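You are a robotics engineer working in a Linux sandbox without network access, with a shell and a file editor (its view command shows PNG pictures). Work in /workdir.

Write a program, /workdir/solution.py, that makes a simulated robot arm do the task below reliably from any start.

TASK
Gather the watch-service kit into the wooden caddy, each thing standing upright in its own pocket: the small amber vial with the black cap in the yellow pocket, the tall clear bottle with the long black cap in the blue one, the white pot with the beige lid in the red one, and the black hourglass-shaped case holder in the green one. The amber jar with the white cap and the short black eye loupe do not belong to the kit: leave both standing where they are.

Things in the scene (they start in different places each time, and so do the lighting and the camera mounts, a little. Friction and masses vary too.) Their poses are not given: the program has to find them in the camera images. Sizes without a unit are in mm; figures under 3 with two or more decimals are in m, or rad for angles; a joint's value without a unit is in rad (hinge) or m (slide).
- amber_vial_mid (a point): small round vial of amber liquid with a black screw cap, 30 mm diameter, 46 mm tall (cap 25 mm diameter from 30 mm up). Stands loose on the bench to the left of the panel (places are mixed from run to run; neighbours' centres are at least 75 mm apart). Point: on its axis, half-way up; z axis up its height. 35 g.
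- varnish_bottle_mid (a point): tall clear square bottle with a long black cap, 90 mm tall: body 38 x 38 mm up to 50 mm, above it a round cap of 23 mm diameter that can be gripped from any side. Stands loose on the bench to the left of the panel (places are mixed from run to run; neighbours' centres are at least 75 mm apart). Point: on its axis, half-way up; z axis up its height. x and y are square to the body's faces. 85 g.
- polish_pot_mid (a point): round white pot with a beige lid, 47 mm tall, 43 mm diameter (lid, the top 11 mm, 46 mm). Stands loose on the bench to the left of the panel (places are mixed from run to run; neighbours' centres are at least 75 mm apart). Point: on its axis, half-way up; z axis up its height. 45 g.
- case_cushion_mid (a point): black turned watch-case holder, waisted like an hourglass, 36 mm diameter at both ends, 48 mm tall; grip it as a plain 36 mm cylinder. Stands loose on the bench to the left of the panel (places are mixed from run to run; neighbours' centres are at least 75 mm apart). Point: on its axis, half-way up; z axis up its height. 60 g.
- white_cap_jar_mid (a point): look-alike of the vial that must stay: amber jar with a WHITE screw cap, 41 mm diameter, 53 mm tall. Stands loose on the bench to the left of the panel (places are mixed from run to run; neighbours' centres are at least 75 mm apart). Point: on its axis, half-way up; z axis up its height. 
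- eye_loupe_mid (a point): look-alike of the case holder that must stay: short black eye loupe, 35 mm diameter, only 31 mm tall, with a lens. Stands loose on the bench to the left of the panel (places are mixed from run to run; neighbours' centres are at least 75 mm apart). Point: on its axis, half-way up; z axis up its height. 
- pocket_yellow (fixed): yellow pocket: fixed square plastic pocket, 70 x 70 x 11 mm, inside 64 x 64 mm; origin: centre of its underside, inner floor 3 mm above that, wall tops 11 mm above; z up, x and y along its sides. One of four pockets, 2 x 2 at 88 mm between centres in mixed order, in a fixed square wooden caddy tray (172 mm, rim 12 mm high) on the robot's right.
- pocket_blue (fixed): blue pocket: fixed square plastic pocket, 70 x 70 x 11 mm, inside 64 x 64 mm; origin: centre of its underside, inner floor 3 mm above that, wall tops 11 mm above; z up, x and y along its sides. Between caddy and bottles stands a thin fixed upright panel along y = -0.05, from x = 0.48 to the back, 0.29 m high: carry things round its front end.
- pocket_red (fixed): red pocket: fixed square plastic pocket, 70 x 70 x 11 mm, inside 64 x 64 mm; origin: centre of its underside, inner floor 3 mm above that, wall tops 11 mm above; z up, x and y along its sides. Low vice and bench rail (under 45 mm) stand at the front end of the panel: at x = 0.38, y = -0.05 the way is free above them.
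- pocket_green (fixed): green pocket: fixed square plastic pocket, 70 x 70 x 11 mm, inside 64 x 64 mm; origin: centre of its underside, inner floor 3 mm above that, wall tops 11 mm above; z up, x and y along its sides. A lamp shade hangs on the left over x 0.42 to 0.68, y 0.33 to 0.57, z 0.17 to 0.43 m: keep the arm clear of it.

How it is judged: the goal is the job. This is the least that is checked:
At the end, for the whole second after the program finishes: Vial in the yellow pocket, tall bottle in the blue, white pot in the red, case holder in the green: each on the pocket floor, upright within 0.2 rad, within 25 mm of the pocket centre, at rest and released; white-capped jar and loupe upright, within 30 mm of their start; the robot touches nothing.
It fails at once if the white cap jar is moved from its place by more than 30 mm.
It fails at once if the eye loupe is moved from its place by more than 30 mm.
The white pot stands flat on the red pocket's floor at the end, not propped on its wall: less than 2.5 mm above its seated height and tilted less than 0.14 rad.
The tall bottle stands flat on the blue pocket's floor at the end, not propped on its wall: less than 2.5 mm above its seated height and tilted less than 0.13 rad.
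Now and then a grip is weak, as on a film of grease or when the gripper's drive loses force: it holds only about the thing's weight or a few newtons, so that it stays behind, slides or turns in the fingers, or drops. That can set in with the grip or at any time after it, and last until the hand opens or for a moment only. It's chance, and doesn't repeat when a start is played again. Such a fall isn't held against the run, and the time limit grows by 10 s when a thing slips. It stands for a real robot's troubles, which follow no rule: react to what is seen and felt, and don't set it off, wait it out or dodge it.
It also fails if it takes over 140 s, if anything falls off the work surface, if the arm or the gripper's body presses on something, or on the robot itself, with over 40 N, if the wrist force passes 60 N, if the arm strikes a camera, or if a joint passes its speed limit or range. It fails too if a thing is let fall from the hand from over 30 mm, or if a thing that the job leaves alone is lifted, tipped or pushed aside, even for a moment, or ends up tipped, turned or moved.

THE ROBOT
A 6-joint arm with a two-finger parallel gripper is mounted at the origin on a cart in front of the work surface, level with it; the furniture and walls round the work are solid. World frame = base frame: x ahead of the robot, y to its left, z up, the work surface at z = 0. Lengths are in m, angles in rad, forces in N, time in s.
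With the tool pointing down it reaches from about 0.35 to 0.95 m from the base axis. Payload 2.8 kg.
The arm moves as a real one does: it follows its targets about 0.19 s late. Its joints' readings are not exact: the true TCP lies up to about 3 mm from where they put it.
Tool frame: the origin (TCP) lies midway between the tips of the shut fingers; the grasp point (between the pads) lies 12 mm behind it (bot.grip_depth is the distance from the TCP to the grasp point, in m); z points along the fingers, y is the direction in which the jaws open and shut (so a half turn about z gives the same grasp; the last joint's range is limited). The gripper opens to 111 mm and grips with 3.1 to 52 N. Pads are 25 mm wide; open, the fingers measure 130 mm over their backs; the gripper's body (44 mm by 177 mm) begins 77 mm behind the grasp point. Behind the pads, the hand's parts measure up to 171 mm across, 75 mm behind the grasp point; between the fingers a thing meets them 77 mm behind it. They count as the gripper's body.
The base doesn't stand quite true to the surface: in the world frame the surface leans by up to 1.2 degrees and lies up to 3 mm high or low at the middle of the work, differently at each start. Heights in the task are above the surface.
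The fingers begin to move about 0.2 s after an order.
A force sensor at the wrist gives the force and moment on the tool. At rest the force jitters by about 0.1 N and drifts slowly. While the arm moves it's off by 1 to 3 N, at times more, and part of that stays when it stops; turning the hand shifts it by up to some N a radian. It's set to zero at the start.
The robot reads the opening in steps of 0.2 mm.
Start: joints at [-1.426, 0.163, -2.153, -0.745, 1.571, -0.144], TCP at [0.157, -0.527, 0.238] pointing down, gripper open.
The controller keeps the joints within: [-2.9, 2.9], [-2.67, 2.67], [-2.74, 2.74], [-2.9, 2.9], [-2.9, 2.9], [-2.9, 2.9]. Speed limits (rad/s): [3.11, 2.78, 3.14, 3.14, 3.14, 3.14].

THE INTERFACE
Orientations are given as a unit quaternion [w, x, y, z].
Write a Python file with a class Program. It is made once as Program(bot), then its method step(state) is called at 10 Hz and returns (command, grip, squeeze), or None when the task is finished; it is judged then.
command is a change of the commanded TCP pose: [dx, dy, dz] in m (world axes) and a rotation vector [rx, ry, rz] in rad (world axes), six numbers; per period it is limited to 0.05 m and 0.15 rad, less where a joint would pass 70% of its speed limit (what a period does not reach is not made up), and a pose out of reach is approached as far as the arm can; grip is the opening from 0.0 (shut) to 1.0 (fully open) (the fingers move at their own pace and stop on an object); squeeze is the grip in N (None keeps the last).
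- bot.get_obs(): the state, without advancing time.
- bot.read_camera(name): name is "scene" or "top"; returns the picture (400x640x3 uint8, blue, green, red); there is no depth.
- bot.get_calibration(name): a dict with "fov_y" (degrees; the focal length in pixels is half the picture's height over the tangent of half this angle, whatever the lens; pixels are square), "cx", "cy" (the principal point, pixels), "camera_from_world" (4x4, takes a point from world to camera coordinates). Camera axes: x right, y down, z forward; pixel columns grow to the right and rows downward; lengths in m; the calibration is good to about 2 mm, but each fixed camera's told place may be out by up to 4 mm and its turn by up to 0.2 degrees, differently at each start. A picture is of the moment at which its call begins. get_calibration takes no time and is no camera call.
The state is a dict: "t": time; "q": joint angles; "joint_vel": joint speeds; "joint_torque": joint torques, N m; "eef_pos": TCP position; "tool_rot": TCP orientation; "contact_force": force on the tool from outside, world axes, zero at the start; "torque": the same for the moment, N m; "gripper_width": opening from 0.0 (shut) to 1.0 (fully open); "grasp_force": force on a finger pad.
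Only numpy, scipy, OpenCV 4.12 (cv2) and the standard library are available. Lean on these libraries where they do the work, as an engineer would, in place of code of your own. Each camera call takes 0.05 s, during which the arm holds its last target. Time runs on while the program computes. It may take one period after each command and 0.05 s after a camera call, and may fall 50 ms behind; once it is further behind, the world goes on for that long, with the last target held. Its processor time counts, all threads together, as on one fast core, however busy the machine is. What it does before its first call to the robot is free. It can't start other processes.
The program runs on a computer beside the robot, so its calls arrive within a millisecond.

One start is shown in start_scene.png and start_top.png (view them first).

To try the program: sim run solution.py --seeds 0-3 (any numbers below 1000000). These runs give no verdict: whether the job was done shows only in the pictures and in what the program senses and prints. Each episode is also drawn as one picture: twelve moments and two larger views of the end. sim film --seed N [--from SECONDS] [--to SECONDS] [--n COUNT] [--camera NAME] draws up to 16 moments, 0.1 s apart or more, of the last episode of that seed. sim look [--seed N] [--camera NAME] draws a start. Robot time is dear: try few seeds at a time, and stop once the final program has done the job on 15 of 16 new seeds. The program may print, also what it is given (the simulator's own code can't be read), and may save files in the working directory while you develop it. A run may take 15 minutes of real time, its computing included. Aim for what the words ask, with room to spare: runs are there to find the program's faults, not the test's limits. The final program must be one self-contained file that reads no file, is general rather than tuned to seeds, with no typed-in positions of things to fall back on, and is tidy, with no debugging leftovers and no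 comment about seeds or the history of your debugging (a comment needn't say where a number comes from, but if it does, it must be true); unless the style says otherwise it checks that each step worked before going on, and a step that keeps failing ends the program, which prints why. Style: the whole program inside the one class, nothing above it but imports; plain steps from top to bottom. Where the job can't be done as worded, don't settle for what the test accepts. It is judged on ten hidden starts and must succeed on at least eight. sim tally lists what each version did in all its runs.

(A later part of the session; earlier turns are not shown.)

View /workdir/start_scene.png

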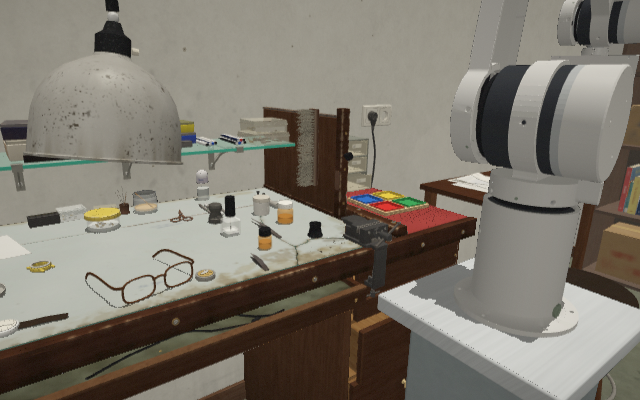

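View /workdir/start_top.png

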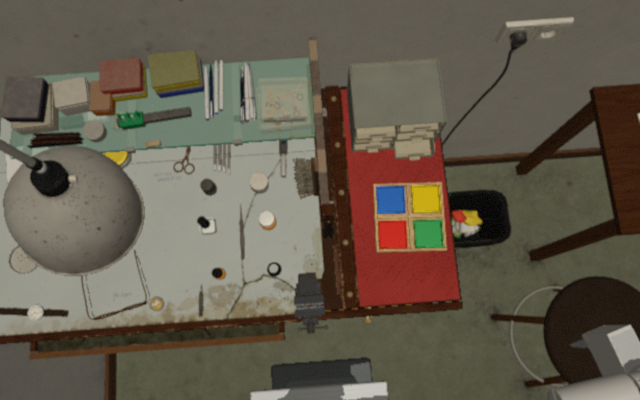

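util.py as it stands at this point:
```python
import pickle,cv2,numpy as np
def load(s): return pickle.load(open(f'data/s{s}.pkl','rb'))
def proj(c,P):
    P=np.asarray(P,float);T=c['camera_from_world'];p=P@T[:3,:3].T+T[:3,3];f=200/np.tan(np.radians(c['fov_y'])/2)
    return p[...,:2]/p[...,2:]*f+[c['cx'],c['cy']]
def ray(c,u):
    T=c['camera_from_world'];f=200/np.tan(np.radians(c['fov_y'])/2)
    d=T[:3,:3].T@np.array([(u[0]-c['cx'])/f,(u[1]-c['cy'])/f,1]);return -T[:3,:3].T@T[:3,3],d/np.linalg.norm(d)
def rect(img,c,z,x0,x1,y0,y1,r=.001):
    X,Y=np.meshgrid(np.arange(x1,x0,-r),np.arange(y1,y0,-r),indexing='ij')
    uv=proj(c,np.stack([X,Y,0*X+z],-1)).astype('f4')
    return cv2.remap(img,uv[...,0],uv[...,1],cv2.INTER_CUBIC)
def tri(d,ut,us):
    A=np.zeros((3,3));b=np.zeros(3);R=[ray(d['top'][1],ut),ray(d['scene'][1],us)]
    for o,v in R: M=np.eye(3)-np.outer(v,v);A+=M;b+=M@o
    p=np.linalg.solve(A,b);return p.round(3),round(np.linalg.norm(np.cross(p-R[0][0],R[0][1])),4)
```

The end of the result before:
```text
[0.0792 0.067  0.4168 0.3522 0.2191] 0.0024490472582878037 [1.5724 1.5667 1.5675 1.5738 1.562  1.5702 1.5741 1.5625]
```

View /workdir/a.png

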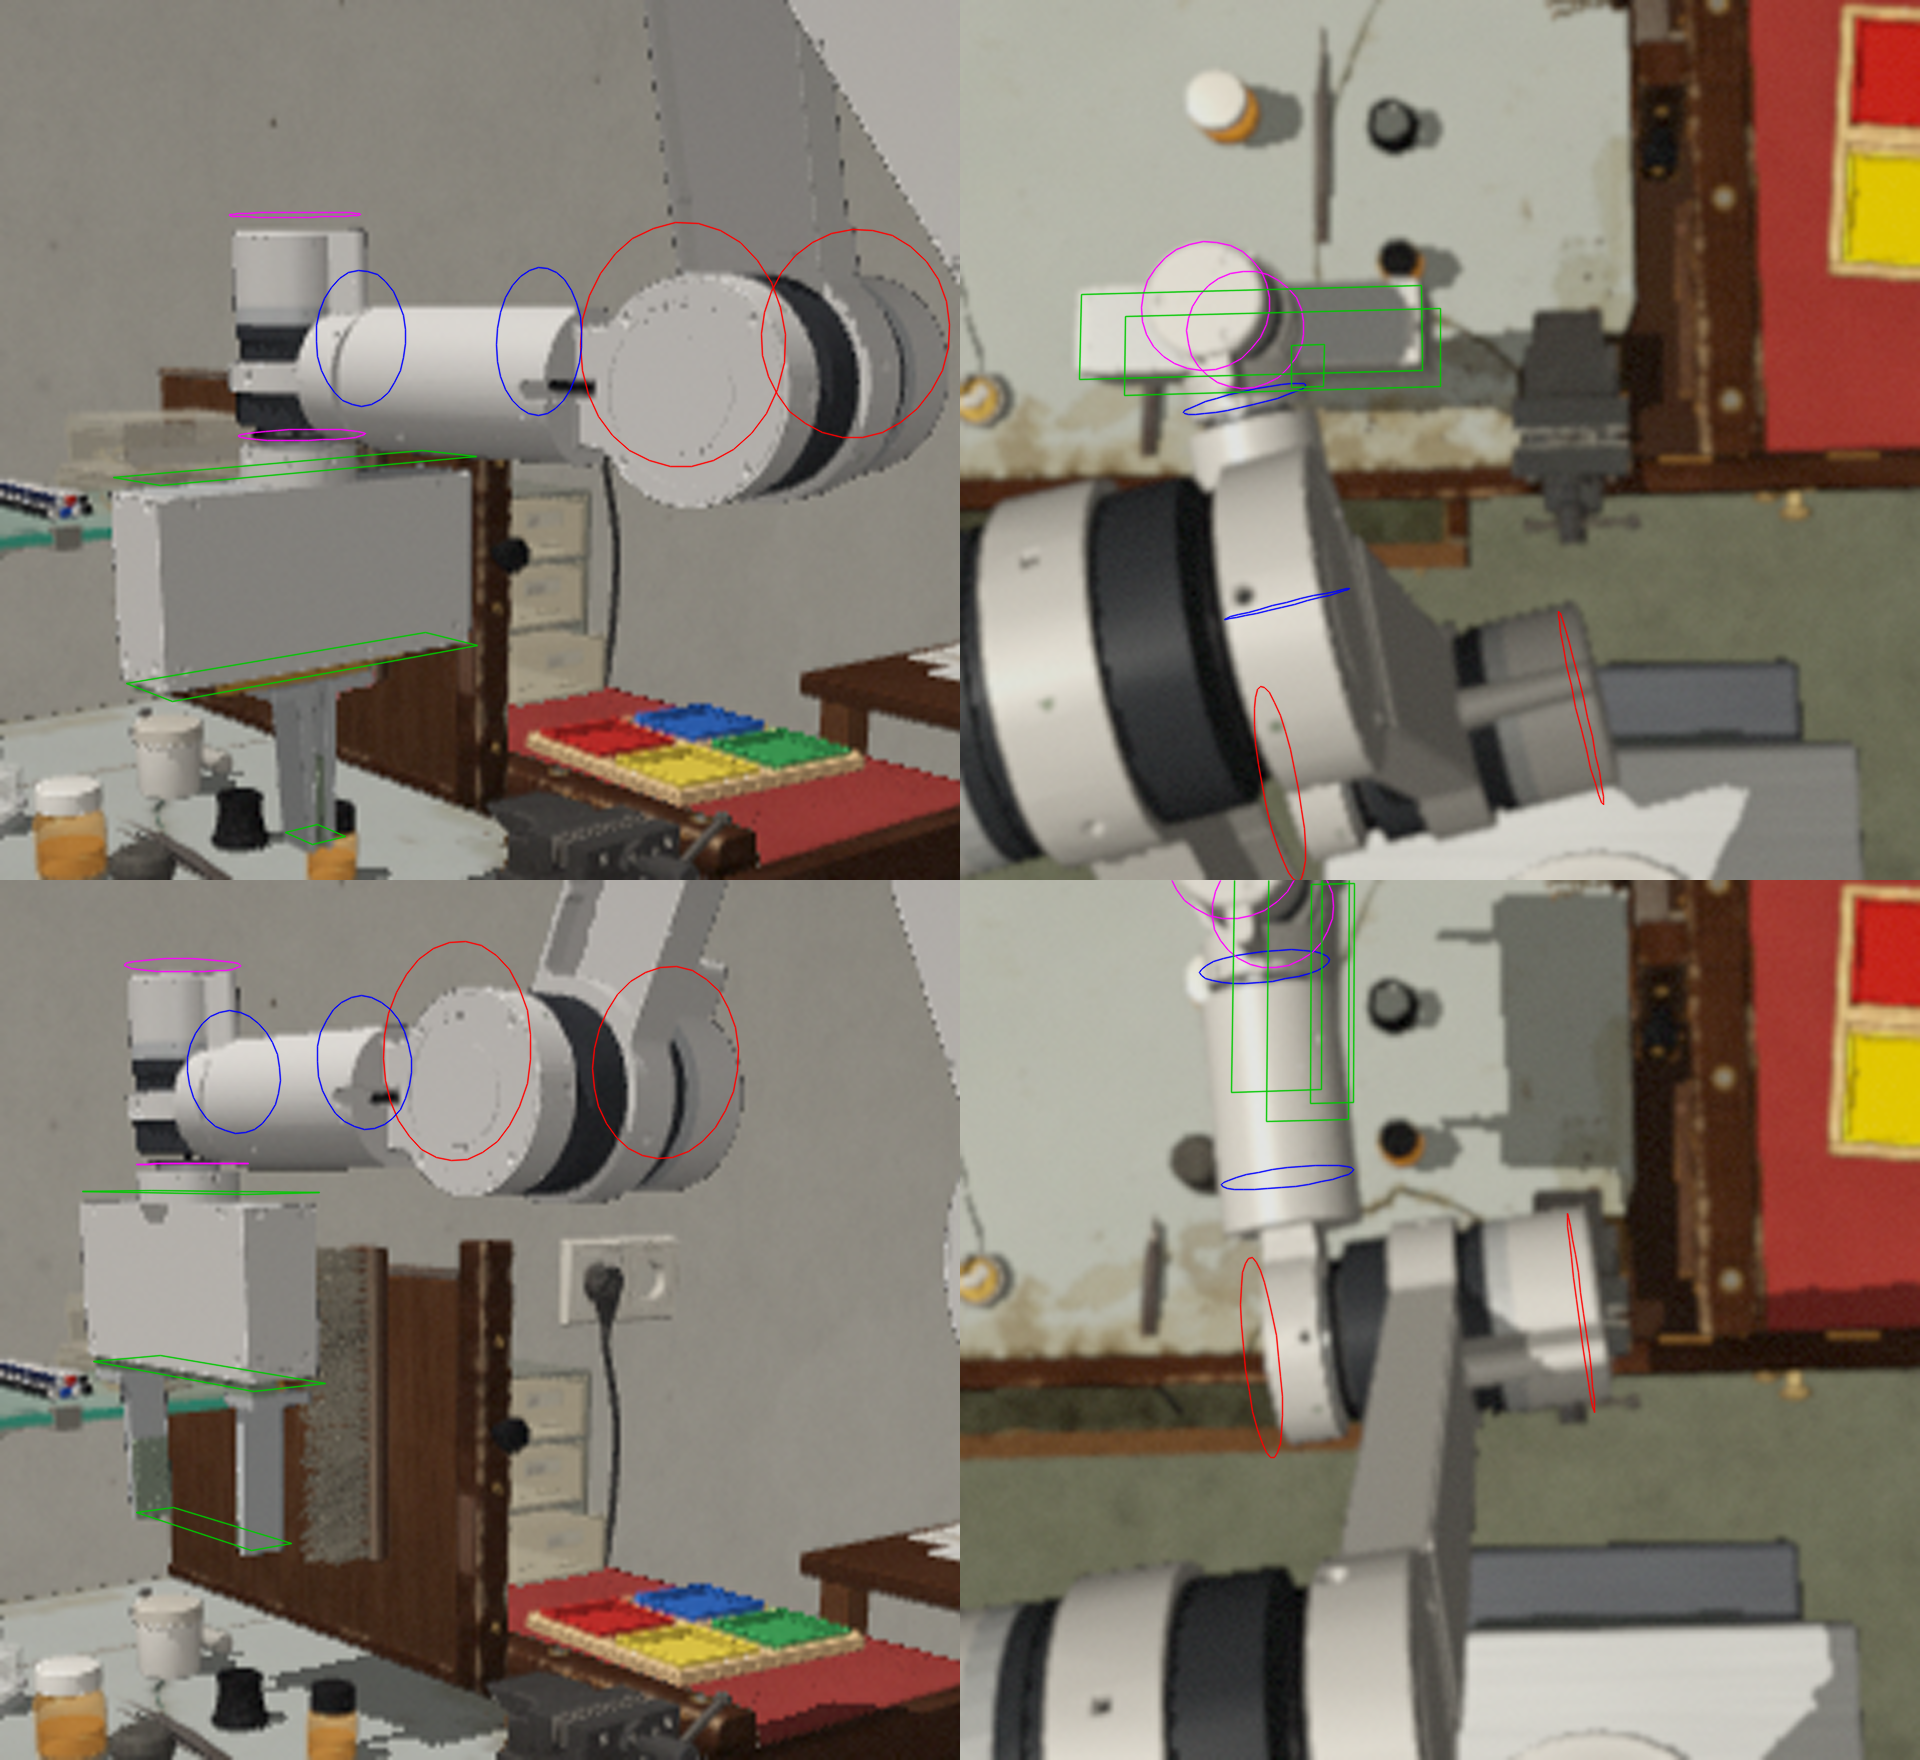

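```bash
cd /workdir; cat > per.py <<'E'
from util import *
np.set_printoptions(precision=2,suppress=True,linewidth=200)
TH={'vial':[(0,30,15,'amber'),(30,46,12.5,'black')],'bottle':[(0,46,20,'glass'),(50,90,11.5,'black')],'pot':[(0,36,21.5,'pale'),(36,47,23,'beige')],'holder':[(0,48,17.5,'grey')],'jar':[(0,42,20.5,'amber'),(42,53,19,'white')],'loupe':[(0,31,17,'black'),(31,31,10,'lens')]}
COL={'amber':((.25,.65,1),.7,1.3),'black':((1,1,1),.05,.2),'glass':((1,1,1),1.08,1.4),'white':((1,1,1),1.08,1.4),'pale':((.95,.95,1),.6,1.1),'beige':((.88,.93,1),1.05,1.25),'grey':((.97,.97,1),.25,.45),'lens':((1,1,1),.5,1)}
def dist(im,c,lo,hi):
    c=np.asarray(c,'f4');k=np.clip((im*c).sum(-1)/(c*c).sum(-1),lo,hi);return np.linalg.norm(im-k[...,None]*c,axis=-1)
t=np.linspace(0,2*np.pi,24,endpoint=False)
def hulls(c,n,p):
    return [cv2.convexHull(proj(c,np.vstack([np.c_[r*np.cos(t),r*np.sin(t),0*t+z] for z in(a,b)])/1000+p).astype('f4'))[:,0] for a,b,r,_ in TH[n]]
def lab(H,o,sh):
    L=np.zeros(sh,'u1')
    for i,h in enumerate(H): cv2.fillConvexPoly(L,np.round((h-o)*16).astype('i4'),i+1,shift=4)
    return L
def back(c,u,z):
    o,v=ray(c,u);return o+v*(z-o[2])/v[2]
stats={};tiles=[];PP=[]
for s in range(24):
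    d=load(s);I={}
    for k in('top','scene'):
        im=np.mean(d[k][0],0).astype('f4');I[k]=im/np.median(rect(im,d[k][1],0,.4,.68,.04,.3,.005).reshape(-1,3),0)
    c=d['top'][1];im=I['top'];db=dist(im,(1,1,1),.55,1.03)
    ev={k:(db-dist(im,*v))/(db+dist(im,*v)+.03) for k,v in COL.items()}
    M=lab([proj(c,[[.39,.05,0],[.39,.29,0],[.68,.29,0],[.68,.05,0]])],0,(400,640))
    vis=cv2.resize(d['top'][0][0],None,fx=2.5,fy=2.5,interpolation=cv2.INTER_CUBIC);o=[]
    for n in TH:
        p=np.array([.53,.16,0])
        for it in range(2):
            L=lab(hulls(c,n,p),proj(c,p)-25,(51,51))
            S=sum(cv2.filter2D(ev[q[3]],-1,(L==i+1).astype('f4')) for i,q in enumerate(TH[n]))/(L>0).sum()
            _,v,_,u=cv2.minMaxLoc(S,M);p=back(c,u,0)
        cv2.circle(S,u,15,-1,-1);o+=[v,cv2.minMaxLoc(S,M)[1]];PP.append(p)
        for h in hulls(c,n,p):cv2.polylines(vis,[((h+.5)*2.5).astype('i4')],True,(0,0,255))
        cv2.putText(vis,n,(int(u[0]*2.5),int(u[1]*2.5)+30),0,.45,(255,0,0))
        for k in I:
            L=lab(hulls(d[k][1],n,p),0,(400,640))
            for i,q in enumerate(TH[n]): stats.setdefault((n,q[3],k),[]).append(np.median(I[k][L==i+1],0))
    u=(proj(c,[.53,.16,0])*2.5).astype(int);tiles.append(vis[u[1]-170:u[1]+170,u[0]-130:u[0]+130])
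    print(s,np.array(o))
for k,v in stats.items():
    v=np.array(v);print(k,np.median(v/v[:,2:],0),np.std(v/v[:,2:],0),np.percentile(v[:,2],[0,20,50,80,100]))
PP=np.array(PP);print(PP.min(0)*1000,PP.max(0)*1000)
cv2.imwrite('a.png',np.vstack([np.hstack(tiles[i:i+6]) for i in range(0,24,6)]))
E
python3 per.py
```

View /workdir/a.png

```text
0 [ 0.12 -0.06  0.06 -0.22  0.19  0.04  0.21 -0.3   0.36 -0.23 -0.01 -0.2 ]
1 [ 0.1  -0.08  0.   -0.17  0.19 -0.    0.2  -0.23  0.39 -0.13 -0.09 -0.13]
2 [ 0.03 -0.03 -0.07 -0.2   0.14 -0.01  0.17 -0.3   0.32 -0.24  0.03 -0.15]
3 [ 0.06 -0.09 -0.08 -0.21  0.24  0.03  0.1  -0.31  0.27 -0.16 -0.06 -0.19]
4 [ 0.09 -0.11 -0.31 -0.38 -0.2  -0.32  0.15 -0.33 -0.03 -0.36  0.   -0.23]
5 [-0.04 -0.18 -0.28 -0.39 -0.28 -0.28  0.07 -0.31 -0.07 -0.42 -0.14 -0.18]
6 [-0.18 -0.47 -0.43 -0.49 -0.01 -0.27 -0.26 -0.27 -0.05 -0.29 -0.32 -0.32]
7 [ 0.1  -0.06 -0.24 -0.27  0.28 -0.09  0.16 -0.3   0.18 -0.18  0.01 -0.09]
8 [ 0.1  -0.03 -0.22 -0.4  -0.26 -0.32  0.16 -0.22 -0.03 -0.44 -0.08 -0.17]
9 [ 0.02 -0.08 -0.19 -0.38  0.1  -0.17  0.15 -0.35  0.12 -0.21  0.04 -0.21]
10 [-0.17 -0.41 -0.2  -0.22  0.18  0.08 -0.27 -0.31  0.31 -0.15 -0.37 -0.38]
11 [ 0.12 -0.01 -0.02 -0.21  0.19  0.01  0.2  -0.28  0.32 -0.14  0.03 -0.2 ]
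12 [ 0.05 -0.13 -0.2  -0.27  0.14 -0.13  0.07 -0.32  0.18 -0.17 -0.09 -0.16]
13 [-0.23 -0.36 -0.26 -0.36  0.2   0.04 -0.19 -0.32  0.2  -0.27 -0.3  -0.36]
14 [ 0.14 -0.09 -0.03 -0.22  0.23  0.06  0.12 -0.28  0.28 -0.2  -0.13 -0.14]
15 [-0.45 -0.57 -0.49 -0.58 -0.24 -0.37 -0.27 -0.39 -0.16 -0.44 -0.38 -0.42]
16 [ 0.    0.   -0.27 -0.4   0.06 -0.22  0.21 -0.34  0.09 -0.23  0.09 -0.15]
17 [-0.31 -0.32 -0.27 -0.28  0.17 -0.09 -0.02 -0.2   0.15 -0.25 -0.23 -0.32]
18 [ 0.1  -0.08 -0.04 -0.22  0.22  0.03  0.15 -0.29  0.3  -0.23 -0.05 -0.18]
19 [-0.22 -0.45 -0.21 -0.34  0.19 -0.06 -0.16 -0.35  0.23 -0.2  -0.31 -0.38]
20 [ 0.15 -0.15  0.08 -0.19  0.3   0.1   0.08 -0.12  0.31 -0.14 -0.06 -0.17]
21 [-0.3  -0.5  -0.27 -0.4   0.11 -0.08 -0.2  -0.29  0.18 -0.21 -0.32 -0.37]
22 [ 0.12 -0.11 -0.26 -0.41 -0.14 -0.28  0.15 -0.27 -0.06 -0.27 -0.05 -0.1 ]
23 [ 0.1   0.07  0.02 -0.2   0.26  0.03  0.41 -0.16  0.31 -0.19  0.04  0.  ]
('vial', 'amber', 'top') [0.5  0.77 1.  ] [0.17 0.08 0.  ] [0.41 0.8  0.85 0.86 1.11]
('vial', 'black', 'top') [0.65 0.85 1.  ] [0.13 0.07 0.  ] [0.3  0.32 0.37 0.42 0.49]
('vial', 'amber', 'scene') [0.5  0.77 1.  ] [0.17 0.07 0.  ] [0.29 0.82 0.91 0.98 1.04]
('vial', 'black', 'scene') [0.93 0.97 1.  ] [0.1  0.05 0.  ] [0.16 0.19 0.34 0.52 0.95]
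('bottle', 'glass', 'top') [1.01 0.99 1.  ] [0.03 0.01 0.  ] [0.91 0.96 1.04 1.08 1.23]
('bottle', 'black', 'top') [1. 1. 1.] [0.03 0.02 0.  ] [0.26 0.3  0.31 0.99 1.16]
('bottle', 'glass', 'scene') [0.99 0.99 1.  ] [0.12 0.07 0.  ] [0.8  0.87 0.95 1.   1.09]
('bottle', 'black', 'scene') [0.96 0.97 1.  ] [0.12 0.08 0.  ] [0.09 0.14 0.26 0.36 0.93]
('pot', 'pale', 'top') [0.91 0.96 1.  ] [0.06 0.04 0.  ] [0.53 0.63 0.68 0.78 0.96]
('pot', 'beige', 'top') [0.91 0.95 1.  ] [0.04 0.02 0.  ] [1.   1.09 1.11 1.11 1.12]
('pot', 'pale', 'scene') [0.95 0.96 1.  ] [0.15 0.06 0.  ] [0.64 0.72 0.82 0.9  1.03]
('pot', 'beige', 'scene') [0.95 0.96 1.  ] [0.06 0.04 0.  ] [0.75 0.87 0.94 1.01 1.13]
('holder', 'grey', 'top') [0.88 0.94 1.  ] [0.04 0.03 0.  ] [0.4  0.47 0.48 0.53 0.85]
('holder', 'grey', 'scene') [0.91 0.95 1.  ] [0.1  0.05 0.  ] [0.29 0.34 0.45 0.49 0.91]
('jar', 'amber', 'top') [0.53 0.78 1.  ] [0.08 0.04 0.  ] [0.84 0.86 0.91 0.95 1.03]
('jar', 'white', 'top') [1.   0.98 1.  ] [0.05 0.02 0.  ] [1.04 1.08 1.2  1.25 1.28]
('jar', 'amber', 'scene') [0.49 0.75 1.  ] [0.07 0.03 0.  ] [0.75 0.84 0.91 0.97 1.03]
('jar', 'white', 'scene') [0.96 0.97 1.  ] [0.03 0.02 0.  ] [0.74 0.85 0.96 1.02 1.16]
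('loupe', 'black', 'top') [0.91 0.96 1.  ] [0.05 0.04 0.  ] [0.39 0.42 0.45 0.5  0.92]
('loupe', 'lens', 'top') [0.88 0.94 1.  ] [0.03 0.02 0.  ] [0.37 0.46 0.48 0.52 0.68]
('loupe', 'black', 'scene') [0.91 0.95 1.  ] [0.09 0.05 0.  ] [0.17 0.3  0.4  0.5  0.97]
('loupe', 'lens', 'scene') [0.92 0.96 1.  ] [0.1  0.04 0.  ] [0.16 0.26 0.34 0.39 0.94]
[422.07  77.27   0.  ] [675.25 253.39   0.  ]
```

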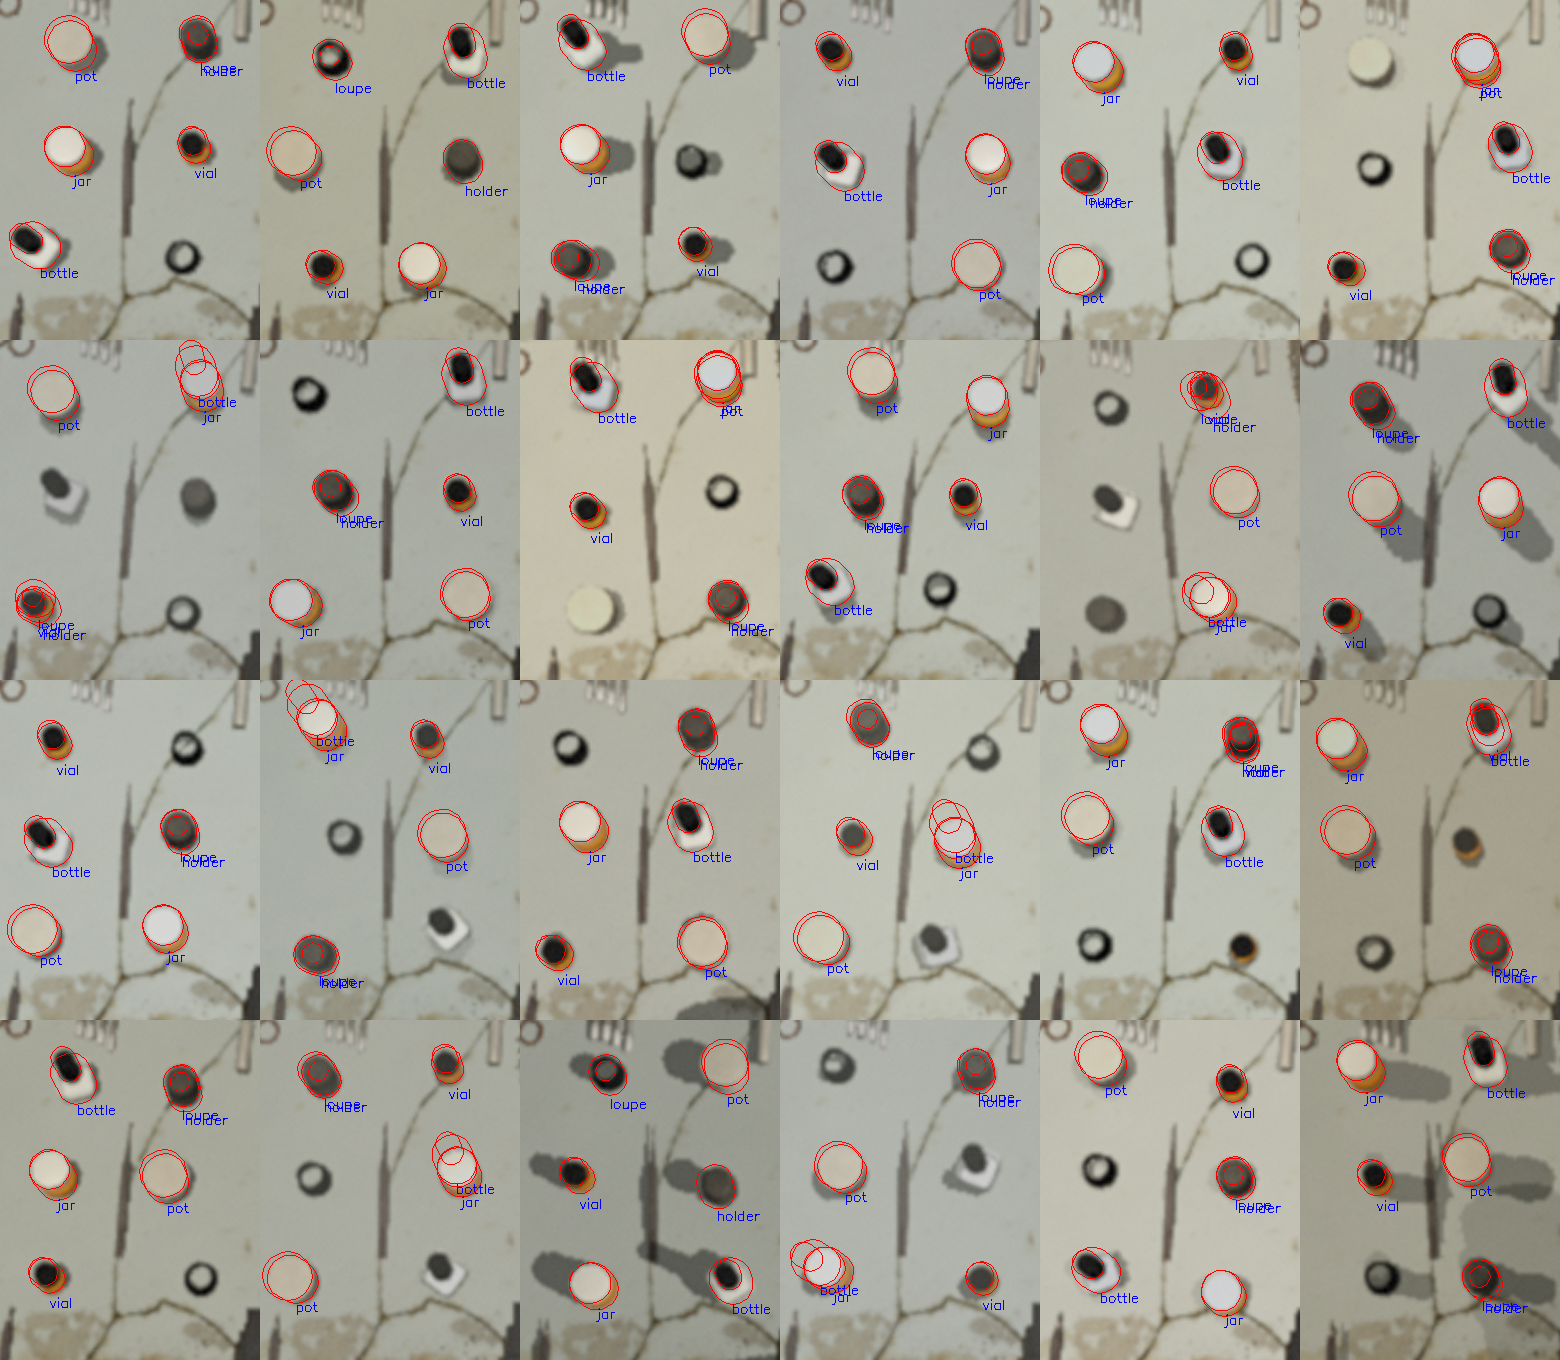

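```bash
cd /workdir; cat > vis.py <<'E'
import cv2
import numpy as np
from scipy import ndimage
from scipy.optimize import linear_sum_assignment
from scipy.spatial.transform import Rotation


class Program:
    SHAPES = {
        "vial": [(-23, 7, 15, "amber"), (7, 23, 12.5, "black")],
        "bottle": [(-45, 3, (18, 18), "glass"), (5, 45, 11.5, "black")],
        "pot": [(-23.5, 12.5, 21.5, "pale"), (12.5, 23.5, 23, "beige")],
        "holder": [(-24, -10, 18, "grey"), (-10, 8, 12, "grey"), (8, 24, 16, "grey")],
        "jar": [(-26.5, 15, 20.5, "amber"), (15, 26.5, 19, "white")],
        "loupe": [(-15.5, -8, 17.5, "black"), (-8, 15.5, 15, "black"), (15.5, 15.5, 10, "lens")],
        "hand": [(88.5, 180, (22, 88.5), None), (180, 292, 29, None)],
        **{c: [(0, 11, (35, 35), c)] for c in ("yellow", "blue", "red", "green")},
    }
    COLOURS = {
        "black": [(-1, .22), (-.1, .12), (-.1, .1)],
        "grey": [(.12, .45), (-.08, .12), (-.1, .1)],
        "lens": [(.35, 1.3), (-.1, .12), (-.1, .1)],
        "glass": [(.95, 2), (-.2, .1), (-.1, .1)],
        "white": [(.9, 2), (-.25, .1), (-.1, .1)],
        "pale": [(.55, 1.3), (-.1, .15), (-.1, .1)],
        "beige": [(.85, 1.4), (.07, .22), (-.1, .1)],
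        "amber": [(.35, 1), (.3, 1), (-.15, .1)],
        "yellow": [(.5, 1.4), (.6, 2), (-1, -.25)],
        "blue": [(.3, 1), (-2, -.5), (-.2, .3)],
        "red": [(.2, .9), (.88, 2), (.3, 1)],
        "green": [(.25, 1), (-.4, .2), (-1, -.3)],
    }
    THINGS = ("vial","bottle","pot","holder","jar","loupe")

    @staticmethod
    def turn(pose):
        return Rotation.from_euler("ZY", np.asarray(pose)[..., 3:5])

    @staticmethod
    def grid(*axes):
        return np.stack(np.meshgrid(*axes, indexing="ij"), -1).reshape(-1, len(axes)).astype(float)

    def project(self, camera, points):
        matrix = self.cameras[camera]
        seen = np.asarray(points)[..., :3] @ matrix[:, :3].T + matrix[:, 3]
        return seen[..., :2] / seen[..., 2:]

    @staticmethod
    def sample(image, pixels):
        pixels = np.float32(pixels).reshape(1, -1, 2)
        return cv2.remap(image, pixels, None, cv2.INTER_CUBIC, borderMode=cv2.BORDER_REPLICATE)[0]

    def __init__(self, bot):
        self.bot = bot
        self.cameras = {}
        for camera in ("top", "scene"):
            told = bot.get_calibration(camera)
            focal = 200 / np.tan(np.radians(told["fov_y"]) / 2)
            lens = np.array([[focal, 0, told["cx"]], [0, focal, told["cy"]], [0, 0, 1]])
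            self.cameras[camera] = lens @ np.asarray(told["camera_from_world"])[:3]
        self.maps = {}
        self.pictures = {}

    def look(self):
        bench = self.grid(np.linspace(.42, .66, 20), np.linspace(.05, .3, 20), [0])
        for camera in self.cameras:
            picture = np.float32(self.bot.read_camera(camera))
            picture -= np.percentile(picture[::2, ::2], .5, axis=(0, 1)).astype(np.float32)
            picture /= np.percentile(self.sample(picture, self.project(camera, bench)), 60, axis=0)
            blue, green, red = cv2.split(picture)
            tones = np.array([(blue + green + red) / 3, red - blue, (red + blue) / 2 - green])
            maps = {}
            for colour, ranges in self.COLOURS.items():
                outside = np.max([np.maximum(low - tone, tone - high) for tone, (low, high) in zip(tones, ranges)], 0)
                maps[colour] = np.clip(1 - outside / .08, 0, 1)
            slopes = [cv2.Scharr(t, -1, 1, 0, scale=1/32) + 1j * cv2.Scharr(t, -1, 0, 1, scale=1/32) for t in tones]
            edges = sum(s * s for s in slopes)
            edges /= (np.sqrt(abs(edges)) + .012) ** 2
            maps["cos"], maps["sin"] = edges.real.copy(), edges.imag.copy()
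            self.maps[camera] = maps
            self.pictures[camera] = tones

    def corners(self, part, pose):
        low, high, size, _ = part
        if np.isscalar(size):
            angles = np.linspace(0, 2 * np.pi, 24, endpoint=False)
            rim = size * np.c_[np.cos(angles), np.sin(angles)]
        else:
            rim = self.grid([-1, 1], [-1, 1]) * size
        points = np.vstack([np.c_[rim, np.full(len(rim), z)] for z in (low, high)])
        return self.turn(pose).apply(points / 1000) + pose[:3]

    def template(self, camera, name, pose):
        parts = [(self.corners(part, pose), part[3]) for part in self.SHAPES[name]]
        eye = -np.linalg.solve(self.cameras[camera][:, :3], self.cameras[camera][:, 3])
        if self.turn(pose).apply([0, 0, 1]) @ (eye - pose[:3]) < 0:
            parts.reverse()
        outlines = [self.project(camera, points) - self.project(camera, pose) for points, _ in parts]
        half = int(abs(np.vstack(outlines)).max()) + 3
        size = 2 * half + 1
        colours = list(dict.fromkeys(colour for _, colour in parts))
        labels = np.zeros((4 * size, 4 * size), np.uint8)
        for outline, (_, colour) in zip(outlines, parts):
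            hull = cv2.convexHull(np.int32(np.round(((outline + half) * 4 + 1.5) * 16)))
            cv2.fillConvexPoly(labels, hull, colours.index(colour) + 1, shift=4)
        masks = [cv2.resize(np.float32(labels == i + 1), (size, size), interpolation=cv2.INTER_AREA) for i in range(len(colours))]
        edges = sum((cv2.Scharr(m, -1, 1, 0) + 1j * cv2.Scharr(m, -1, 0, 1)) ** 2 for m in masks)
        edges /= abs(edges).sum()
        shares = np.sqrt([m.sum() + 1 for m in masks])
        kernels = {c: np.float32(.5 * m / s / shares.sum()) for c, m, s in zip(colours, masks, shares) if c}
        return {"cos": edges.real.copy(), "sin": edges.imag.copy(), **kernels}, half

    def match(self, camera, name, pose, points, slack=0):
        kernels, half = self.template(camera, name, pose)
        pixels = self.project(camera, points)
        first = np.floor(pixels.min(0)) - 2 - slack
        last = np.ceil(pixels.max(0)) + 2 + slack
        size, middle = np.int32(last - first + 2 * half + 1), (first + last) / 2
        score = sum(cv2.matchTemplate(cv2.getRectSubPix(self.maps[camera][key], size, middle), kernel, cv2.TM_CCORR)
                    for key, kernel in kernels.items())
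        return self.sample(ndimage.maximum_filter(score, 2 * slack + 1), pixels - first)

    def best_near(self, name, poses, reach, step):
        span = np.arange(-reach, reach + step / 2, step)
        shifts = self.grid(span, span, [0], [0], [0])
        found = []
        for pose in poses:
            a=self.match("top", name, pose, pose + shifts);b=self.match("scene", name, pose, pose + shifts, 4)
            score = a + .5 * b
            i=score.argmax()
            found.append((score[i], pose + shifts[i],a[i],b[i]))
        return found
E
cat > tv.py <<'E'
from util import *
from vis import *
import time
np.set_printoptions(precision=2,suppress=True,linewidth=220)
class B:
    def __init__(s,d):s.d=d
    def get_calibration(s,n):return s.d[n][1]
    def read_camera(s,n):return s.d[n][0][0]
def draw(P,cam,im,n,pose,k):
    for part in P.SHAPES[n]:
        h=cv2.convexHull(np.float32(P.project(cam,P.corners(part,pose))));cv2.polylines(im,[np.int32(((h+.5)*k-.5)*16)],True,(0,0,255),1,cv2.LINE_AA,4)
if __name__=='__main__':
  tiles=[]
  for s in range(24):
    d=load(s);t=time.process_time();P=Program(B(d));P.look();t1=time.process_time()-t
    F=[]
    for n in P.THINGS:
        F+=[(f[0],n,f[1]) for f in P.best_near(n,P.grid(np.arange(.42,.67,.06),np.arange(.07,.26,.06),[P.SHAPES[n][-1][1]/1000],[0,.5,1] if n=='bottle' else [0],[0]),.03,.002)]
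    F.sort(key=lambda f:-f[0]);got={};alt={};rival={}
    for sc,n,p in F:
        near=[m for m,g in got.items() if np.linalg.norm(g[1][:2]-p[:2])<.05]
        if n not in got and not near: got[n]=(sc,p)
        elif n not in near:
            alt.setdefault(n,sc)
            if near:rival.setdefault(near[0],sc)
    vis=cv2.resize(d['top'][0][0],None,fx=2.5,fy=2.5,interpolation=cv2.INTER_CUBIC);o=''
    for n in P.THINGS:
        p=got[n][1]
        f=max(P.best_near(n,P.grid(*p[:3,None],np.arange(0,1.57,.1) if n=='bottle' else [0],[0]),.004,.0005),key=lambda f:f[0]);p=f[1]
        o+=' %s %.2f(%.2f %.2f) a%.2f r%.2f|'%(n[:3],got[n][0],f[2],f[3],alt.get(n,0),rival.get(n,0))
        draw(P,'top',vis,n,p,2.5);u=P.project('top',p);cv2.putText(vis,n,(int(u[0]*2.5),int(u[1]*2.5)+35),0,.45,(255,0,0))
    print(s,'%.2f %.2f'%(t1,time.process_time()-t),o)
    u=(P.project('top',[.53,.16,0])*2.5).astype(int);tiles.append(vis[u[1]-170:u[1]+170,u[0]-130:u[0]+130])
  cv2.imwrite('a.png',np.vstack([np.hstack(tiles[i:i+6]) for i in range(0,24,6)]))
E
OMP_NUM_THREADS=1 python3 tv.py
```

View /workdir/a.png

```text
0 0.07 0.46  via 1.69(1.10 1.19) a1.04 r1.08| bot 1.36(0.97 0.83) a1.03 r1.04| pot 1.43(1.06 0.75) a1.21 r1.20| hol 1.77(1.24 1.06) a1.15 r1.19| jar 1.49(1.21 0.56) a1.20 r1.21| lou 1.50(1.11 0.88) a1.19 r1.15|
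1 0.04 0.40  via 1.63(1.08 1.06) a1.00 r1.04| bot 1.32(0.98 0.80) a1.00 r1.00| pot 1.48(1.05 0.88) a1.10 r1.26| hol 1.74(1.24 0.96) a1.03 r1.14| jar 1.68(1.18 1.07) a1.26 r1.10| lou 1.36(1.12 0.45) a1.14 r0.92|
2 0.05 0.42  via 1.61(1.05 1.16) a1.05 r1.01| bot 1.29(0.93 0.84) a0.99 r1.05| pot 1.33(0.98 0.73) a1.19 r1.20| hol 1.67(1.21 0.98) a1.01 r1.23| jar 1.64(1.14 1.11) a1.20 r1.19| lou 1.42(1.02 0.84) a1.23 r1.01|
3 0.04 0.41  via 1.66(1.11 1.14) a1.07 r1.09| bot 1.34(0.99 0.87) a0.96 r1.07| pot 1.47(1.06 0.87) a1.32 r1.27| hol 1.74(1.18 1.09) a1.02 r1.29| jar 1.70(1.18 1.06) a1.27 r1.32| lou 1.49(1.08 0.93) a1.29 r1.02|
4 0.04 0.41  via 1.56(1.04 1.04) a1.05 r1.01| bot 1.35(0.99 0.84) a1.00 r0.99| pot 1.37(1.00 0.76) a1.06 r1.33| hol 1.75(1.25 1.02) a1.33 r1.15| jar 1.46(1.06 0.83) a1.33 r1.06| lou 1.57(1.14 0.85) a1.15 r1.33|
5 0.04 0.42  via 1.53(1.04 1.01) a1.05 r1.03| bot 1.34(0.96 0.76) a1.01 r1.02| pot 1.22(0.87 0.72) a1.02 r1.12| hol 1.79(1.24 1.14) a0.98 r1.25| jar 1.56(1.13 0.88) a1.30 r0.99| lou 1.51(1.10 0.79) a1.25 r1.05|
6 0.04 0.41  via 1.60(1.08 1.09) a1.02 r1.06| bot 1.32(0.85 1.01) a0.98 r0.94| pot 1.36(0.97 0.76) a1.14 r1.29| hol 1.83(1.21 1.22) a1.28 r1.08| jar 1.57(1.05 1.01) a1.29 r1.14| lou 1.51(1.08 0.84) a1.08 r1.28|
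7 0.05 0.43  via 1.68(1.09 1.16) a1.01 r1.15| bot 1.26(0.93 0.66) a1.10 r0.99| pot 1.51(1.11 0.85) a1.08 r1.25| hol 1.71(1.26 0.84) a1.04 r1.19| jar 1.53(1.09 0.95) a1.25 r1.08| lou 1.44(1.05 0.82) a1.19 r1.04|
8 0.04 0.41  via 1.71(1.09 1.18) a1.06 r1.15| bot 1.29(0.93 0.81) a0.99 r1.02| pot 1.23(0.88 0.73) a1.02 r0.71| hol 1.76(1.19 1.17) a1.19 r1.18| jar 1.62(1.11 1.02) a1.26 r1.06| lou 1.53(1.10 0.86) a1.18 r1.19|
9 0.04 0.41  via 1.58(1.06 1.11) a1.10 r1.07| bot 1.25(0.93 0.70) a1.07 r1.03| pot 1.35(0.94 0.84) a1.01 r1.29| hol 1.73(1.26 0.93) a1.13 r1.36| jar 1.44(1.06 0.74) a1.29 r1.10| lou 1.51(1.09 0.86) a1.36 r1.13|
10 0.04 0.42  via 1.53(1.04 1.01) a0.98 r1.07| bot 1.27(0.91 0.79) a0.87 r0.96| pot 1.48(1.13 0.68) a1.15 r1.17| hol 1.63(1.19 0.99) a1.13 r0.98| jar 1.65(1.13 1.09) a1.17 r1.15| lou 1.37(1.05 0.62) a1.07 r1.13|
11 0.05 0.42  via 1.63(1.10 1.08) a1.08 r0.99| bot 1.30(0.89 0.83) a0.86 r1.08| pot 1.35(1.00 0.73) a1.35 r1.14| hol 1.80(1.24 1.12) a1.00 r1.24| jar 1.74(1.18 1.11) a1.14 r1.35| lou 1.49(1.07 0.83) a1.24 r1.00|
12 0.05 0.44  via 1.59(1.06 1.09) a1.05 r1.09| bot 1.31(0.96 0.81) a0.94 r1.05| pot 1.46(1.08 0.82) a1.01 r1.35| hol 1.76(1.22 1.16) a0.95 r1.32| jar 1.56(1.09 1.03) a1.35 r1.01| lou 1.42(1.05 0.77) a1.32 r0.96|
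13 0.04 0.43  via 1.57(1.06 1.07) a1.03 r1.03| bot 1.27(0.93 0.78) a0.87 r1.03| pot 1.56(1.14 0.88) a1.31 r1.29| hol 1.68(1.24 0.97) a1.15 r1.16| jar 1.64(1.17 0.97) a1.29 r1.31| lou 1.53(1.10 0.85) a1.16 r1.15|
14 0.05 0.44  via 1.63(1.13 1.05) a1.07 r1.04| bot 1.31(0.97 0.75) a1.02 r0.95| pot 1.51(1.15 0.80) a1.29 r1.25| hol 1.66(1.16 1.00) a1.00 r1.04| jar 1.61(1.16 1.04) a1.25 r1.29| lou 1.42(1.11 0.65) a1.04 r1.00|
15 0.04 0.42  via 1.40(0.85 1.03) a0.96 r1.07| bot 1.18(0.81 0.79) a0.87 r0.95| pot 1.32(0.98 0.75) a1.02 r1.31| hol 1.72(1.15 1.07) a0.97 r1.18| jar 1.49(1.04 0.95) a1.31 r1.02| lou 1.37(0.96 0.82) a1.18 r0.97|
16 0.05 0.43  via 1.64(1.05 1.19) a1.07 r1.07| bot 1.33(0.94 0.86) a1.07 r1.07| pot 1.36(0.97 0.80) a1.01 r1.31| hol 1.76(1.25 0.99) a1.03 r1.33| jar 1.46(1.08 0.78) a1.31 r1.01| lou 1.47(1.10 0.85) a1.33 r1.03|
17 0.04 0.42  via 1.58(1.03 1.15) a1.00 r1.06| bot 1.25(0.91 0.72) a1.01 r0.96| pot 1.41(1.00 0.87) a1.13 r1.22| hol 1.76(1.19 1.11) a1.14 r1.14| jar 1.63(1.09 1.04) a1.22 r1.13| lou 1.52(1.10 0.82) a1.14 r1.14|
18 0.04 0.42  via 1.60(1.09 1.13) a1.05 r1.09| bot 1.32(0.98 0.70) a1.02 r0.96| pot 1.52(1.12 0.80) a1.29 r1.29| hol 1.62(1.15 0.99) a1.24 r1.23| jar 1.65(1.16 1.01) a1.29 r1.29| lou 1.56(1.14 0.91) a1.23 r1.24|
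19 0.04 0.44  via 1.49(0.96 1.12) a1.07 r1.01| bot 1.29(0.87 0.87) a0.88 r1.00| pot 1.48(1.12 0.77) a1.24 r1.30| hol 1.70(1.17 1.10) a0.96 r1.10| jar 1.68(1.12 1.11) a1.30 r1.24| lou 1.38(1.02 0.79) a1.10 r0.97|
20 0.04 0.42  via 1.62(1.11 1.08) a1.03 r0.98| bot 1.36(0.93 0.88) a0.91 r0.89| pot 1.38(0.99 0.77) a1.37 r0.99| hol 1.78(1.20 1.17) a1.06 r1.09| jar 1.72(1.22 0.99) a0.99 r1.37| lou 1.43(1.06 0.75) a1.09 r0.96|
21 0.03 0.41  via 1.42(0.88 1.15) a0.96 r1.11| bot 1.22(0.87 0.81) a0.95 r0.95| pot 1.43(1.11 0.71) a1.00 r1.33| hol 1.59(1.07 0.99) a0.99 r1.14| jar 1.50(1.13 0.93) a1.33 r1.00| lou 1.31(0.94 0.77) a1.14 r0.95|
22 0.03 0.40  via 1.32(1.07 0.54) a1.09 r1.00| bot 1.21(0.94 0.71) a1.00 r1.09| pot 1.32(0.92 0.79) a0.96 r1.31| hol 1.81(1.24 1.12) a1.18 r1.22| jar 1.61(1.08 1.03) a1.31 r0.96| lou 1.45(1.10 0.80) a1.22 r1.18|
23 0.04 0.42  via 1.74(1.13 1.16) a1.04 r1.07| bot 1.33(0.98 0.72) a0.91 r1.02| pot 1.48(1.15 0.70) a1.29 r1.17| hol 1.64(1.15 1.09) a1.27 r1.07| jar 1.68(1.17 1.10) a1.17 r1.29| lou 1.48(1.14 0.74) a1.07 r1.27|
```

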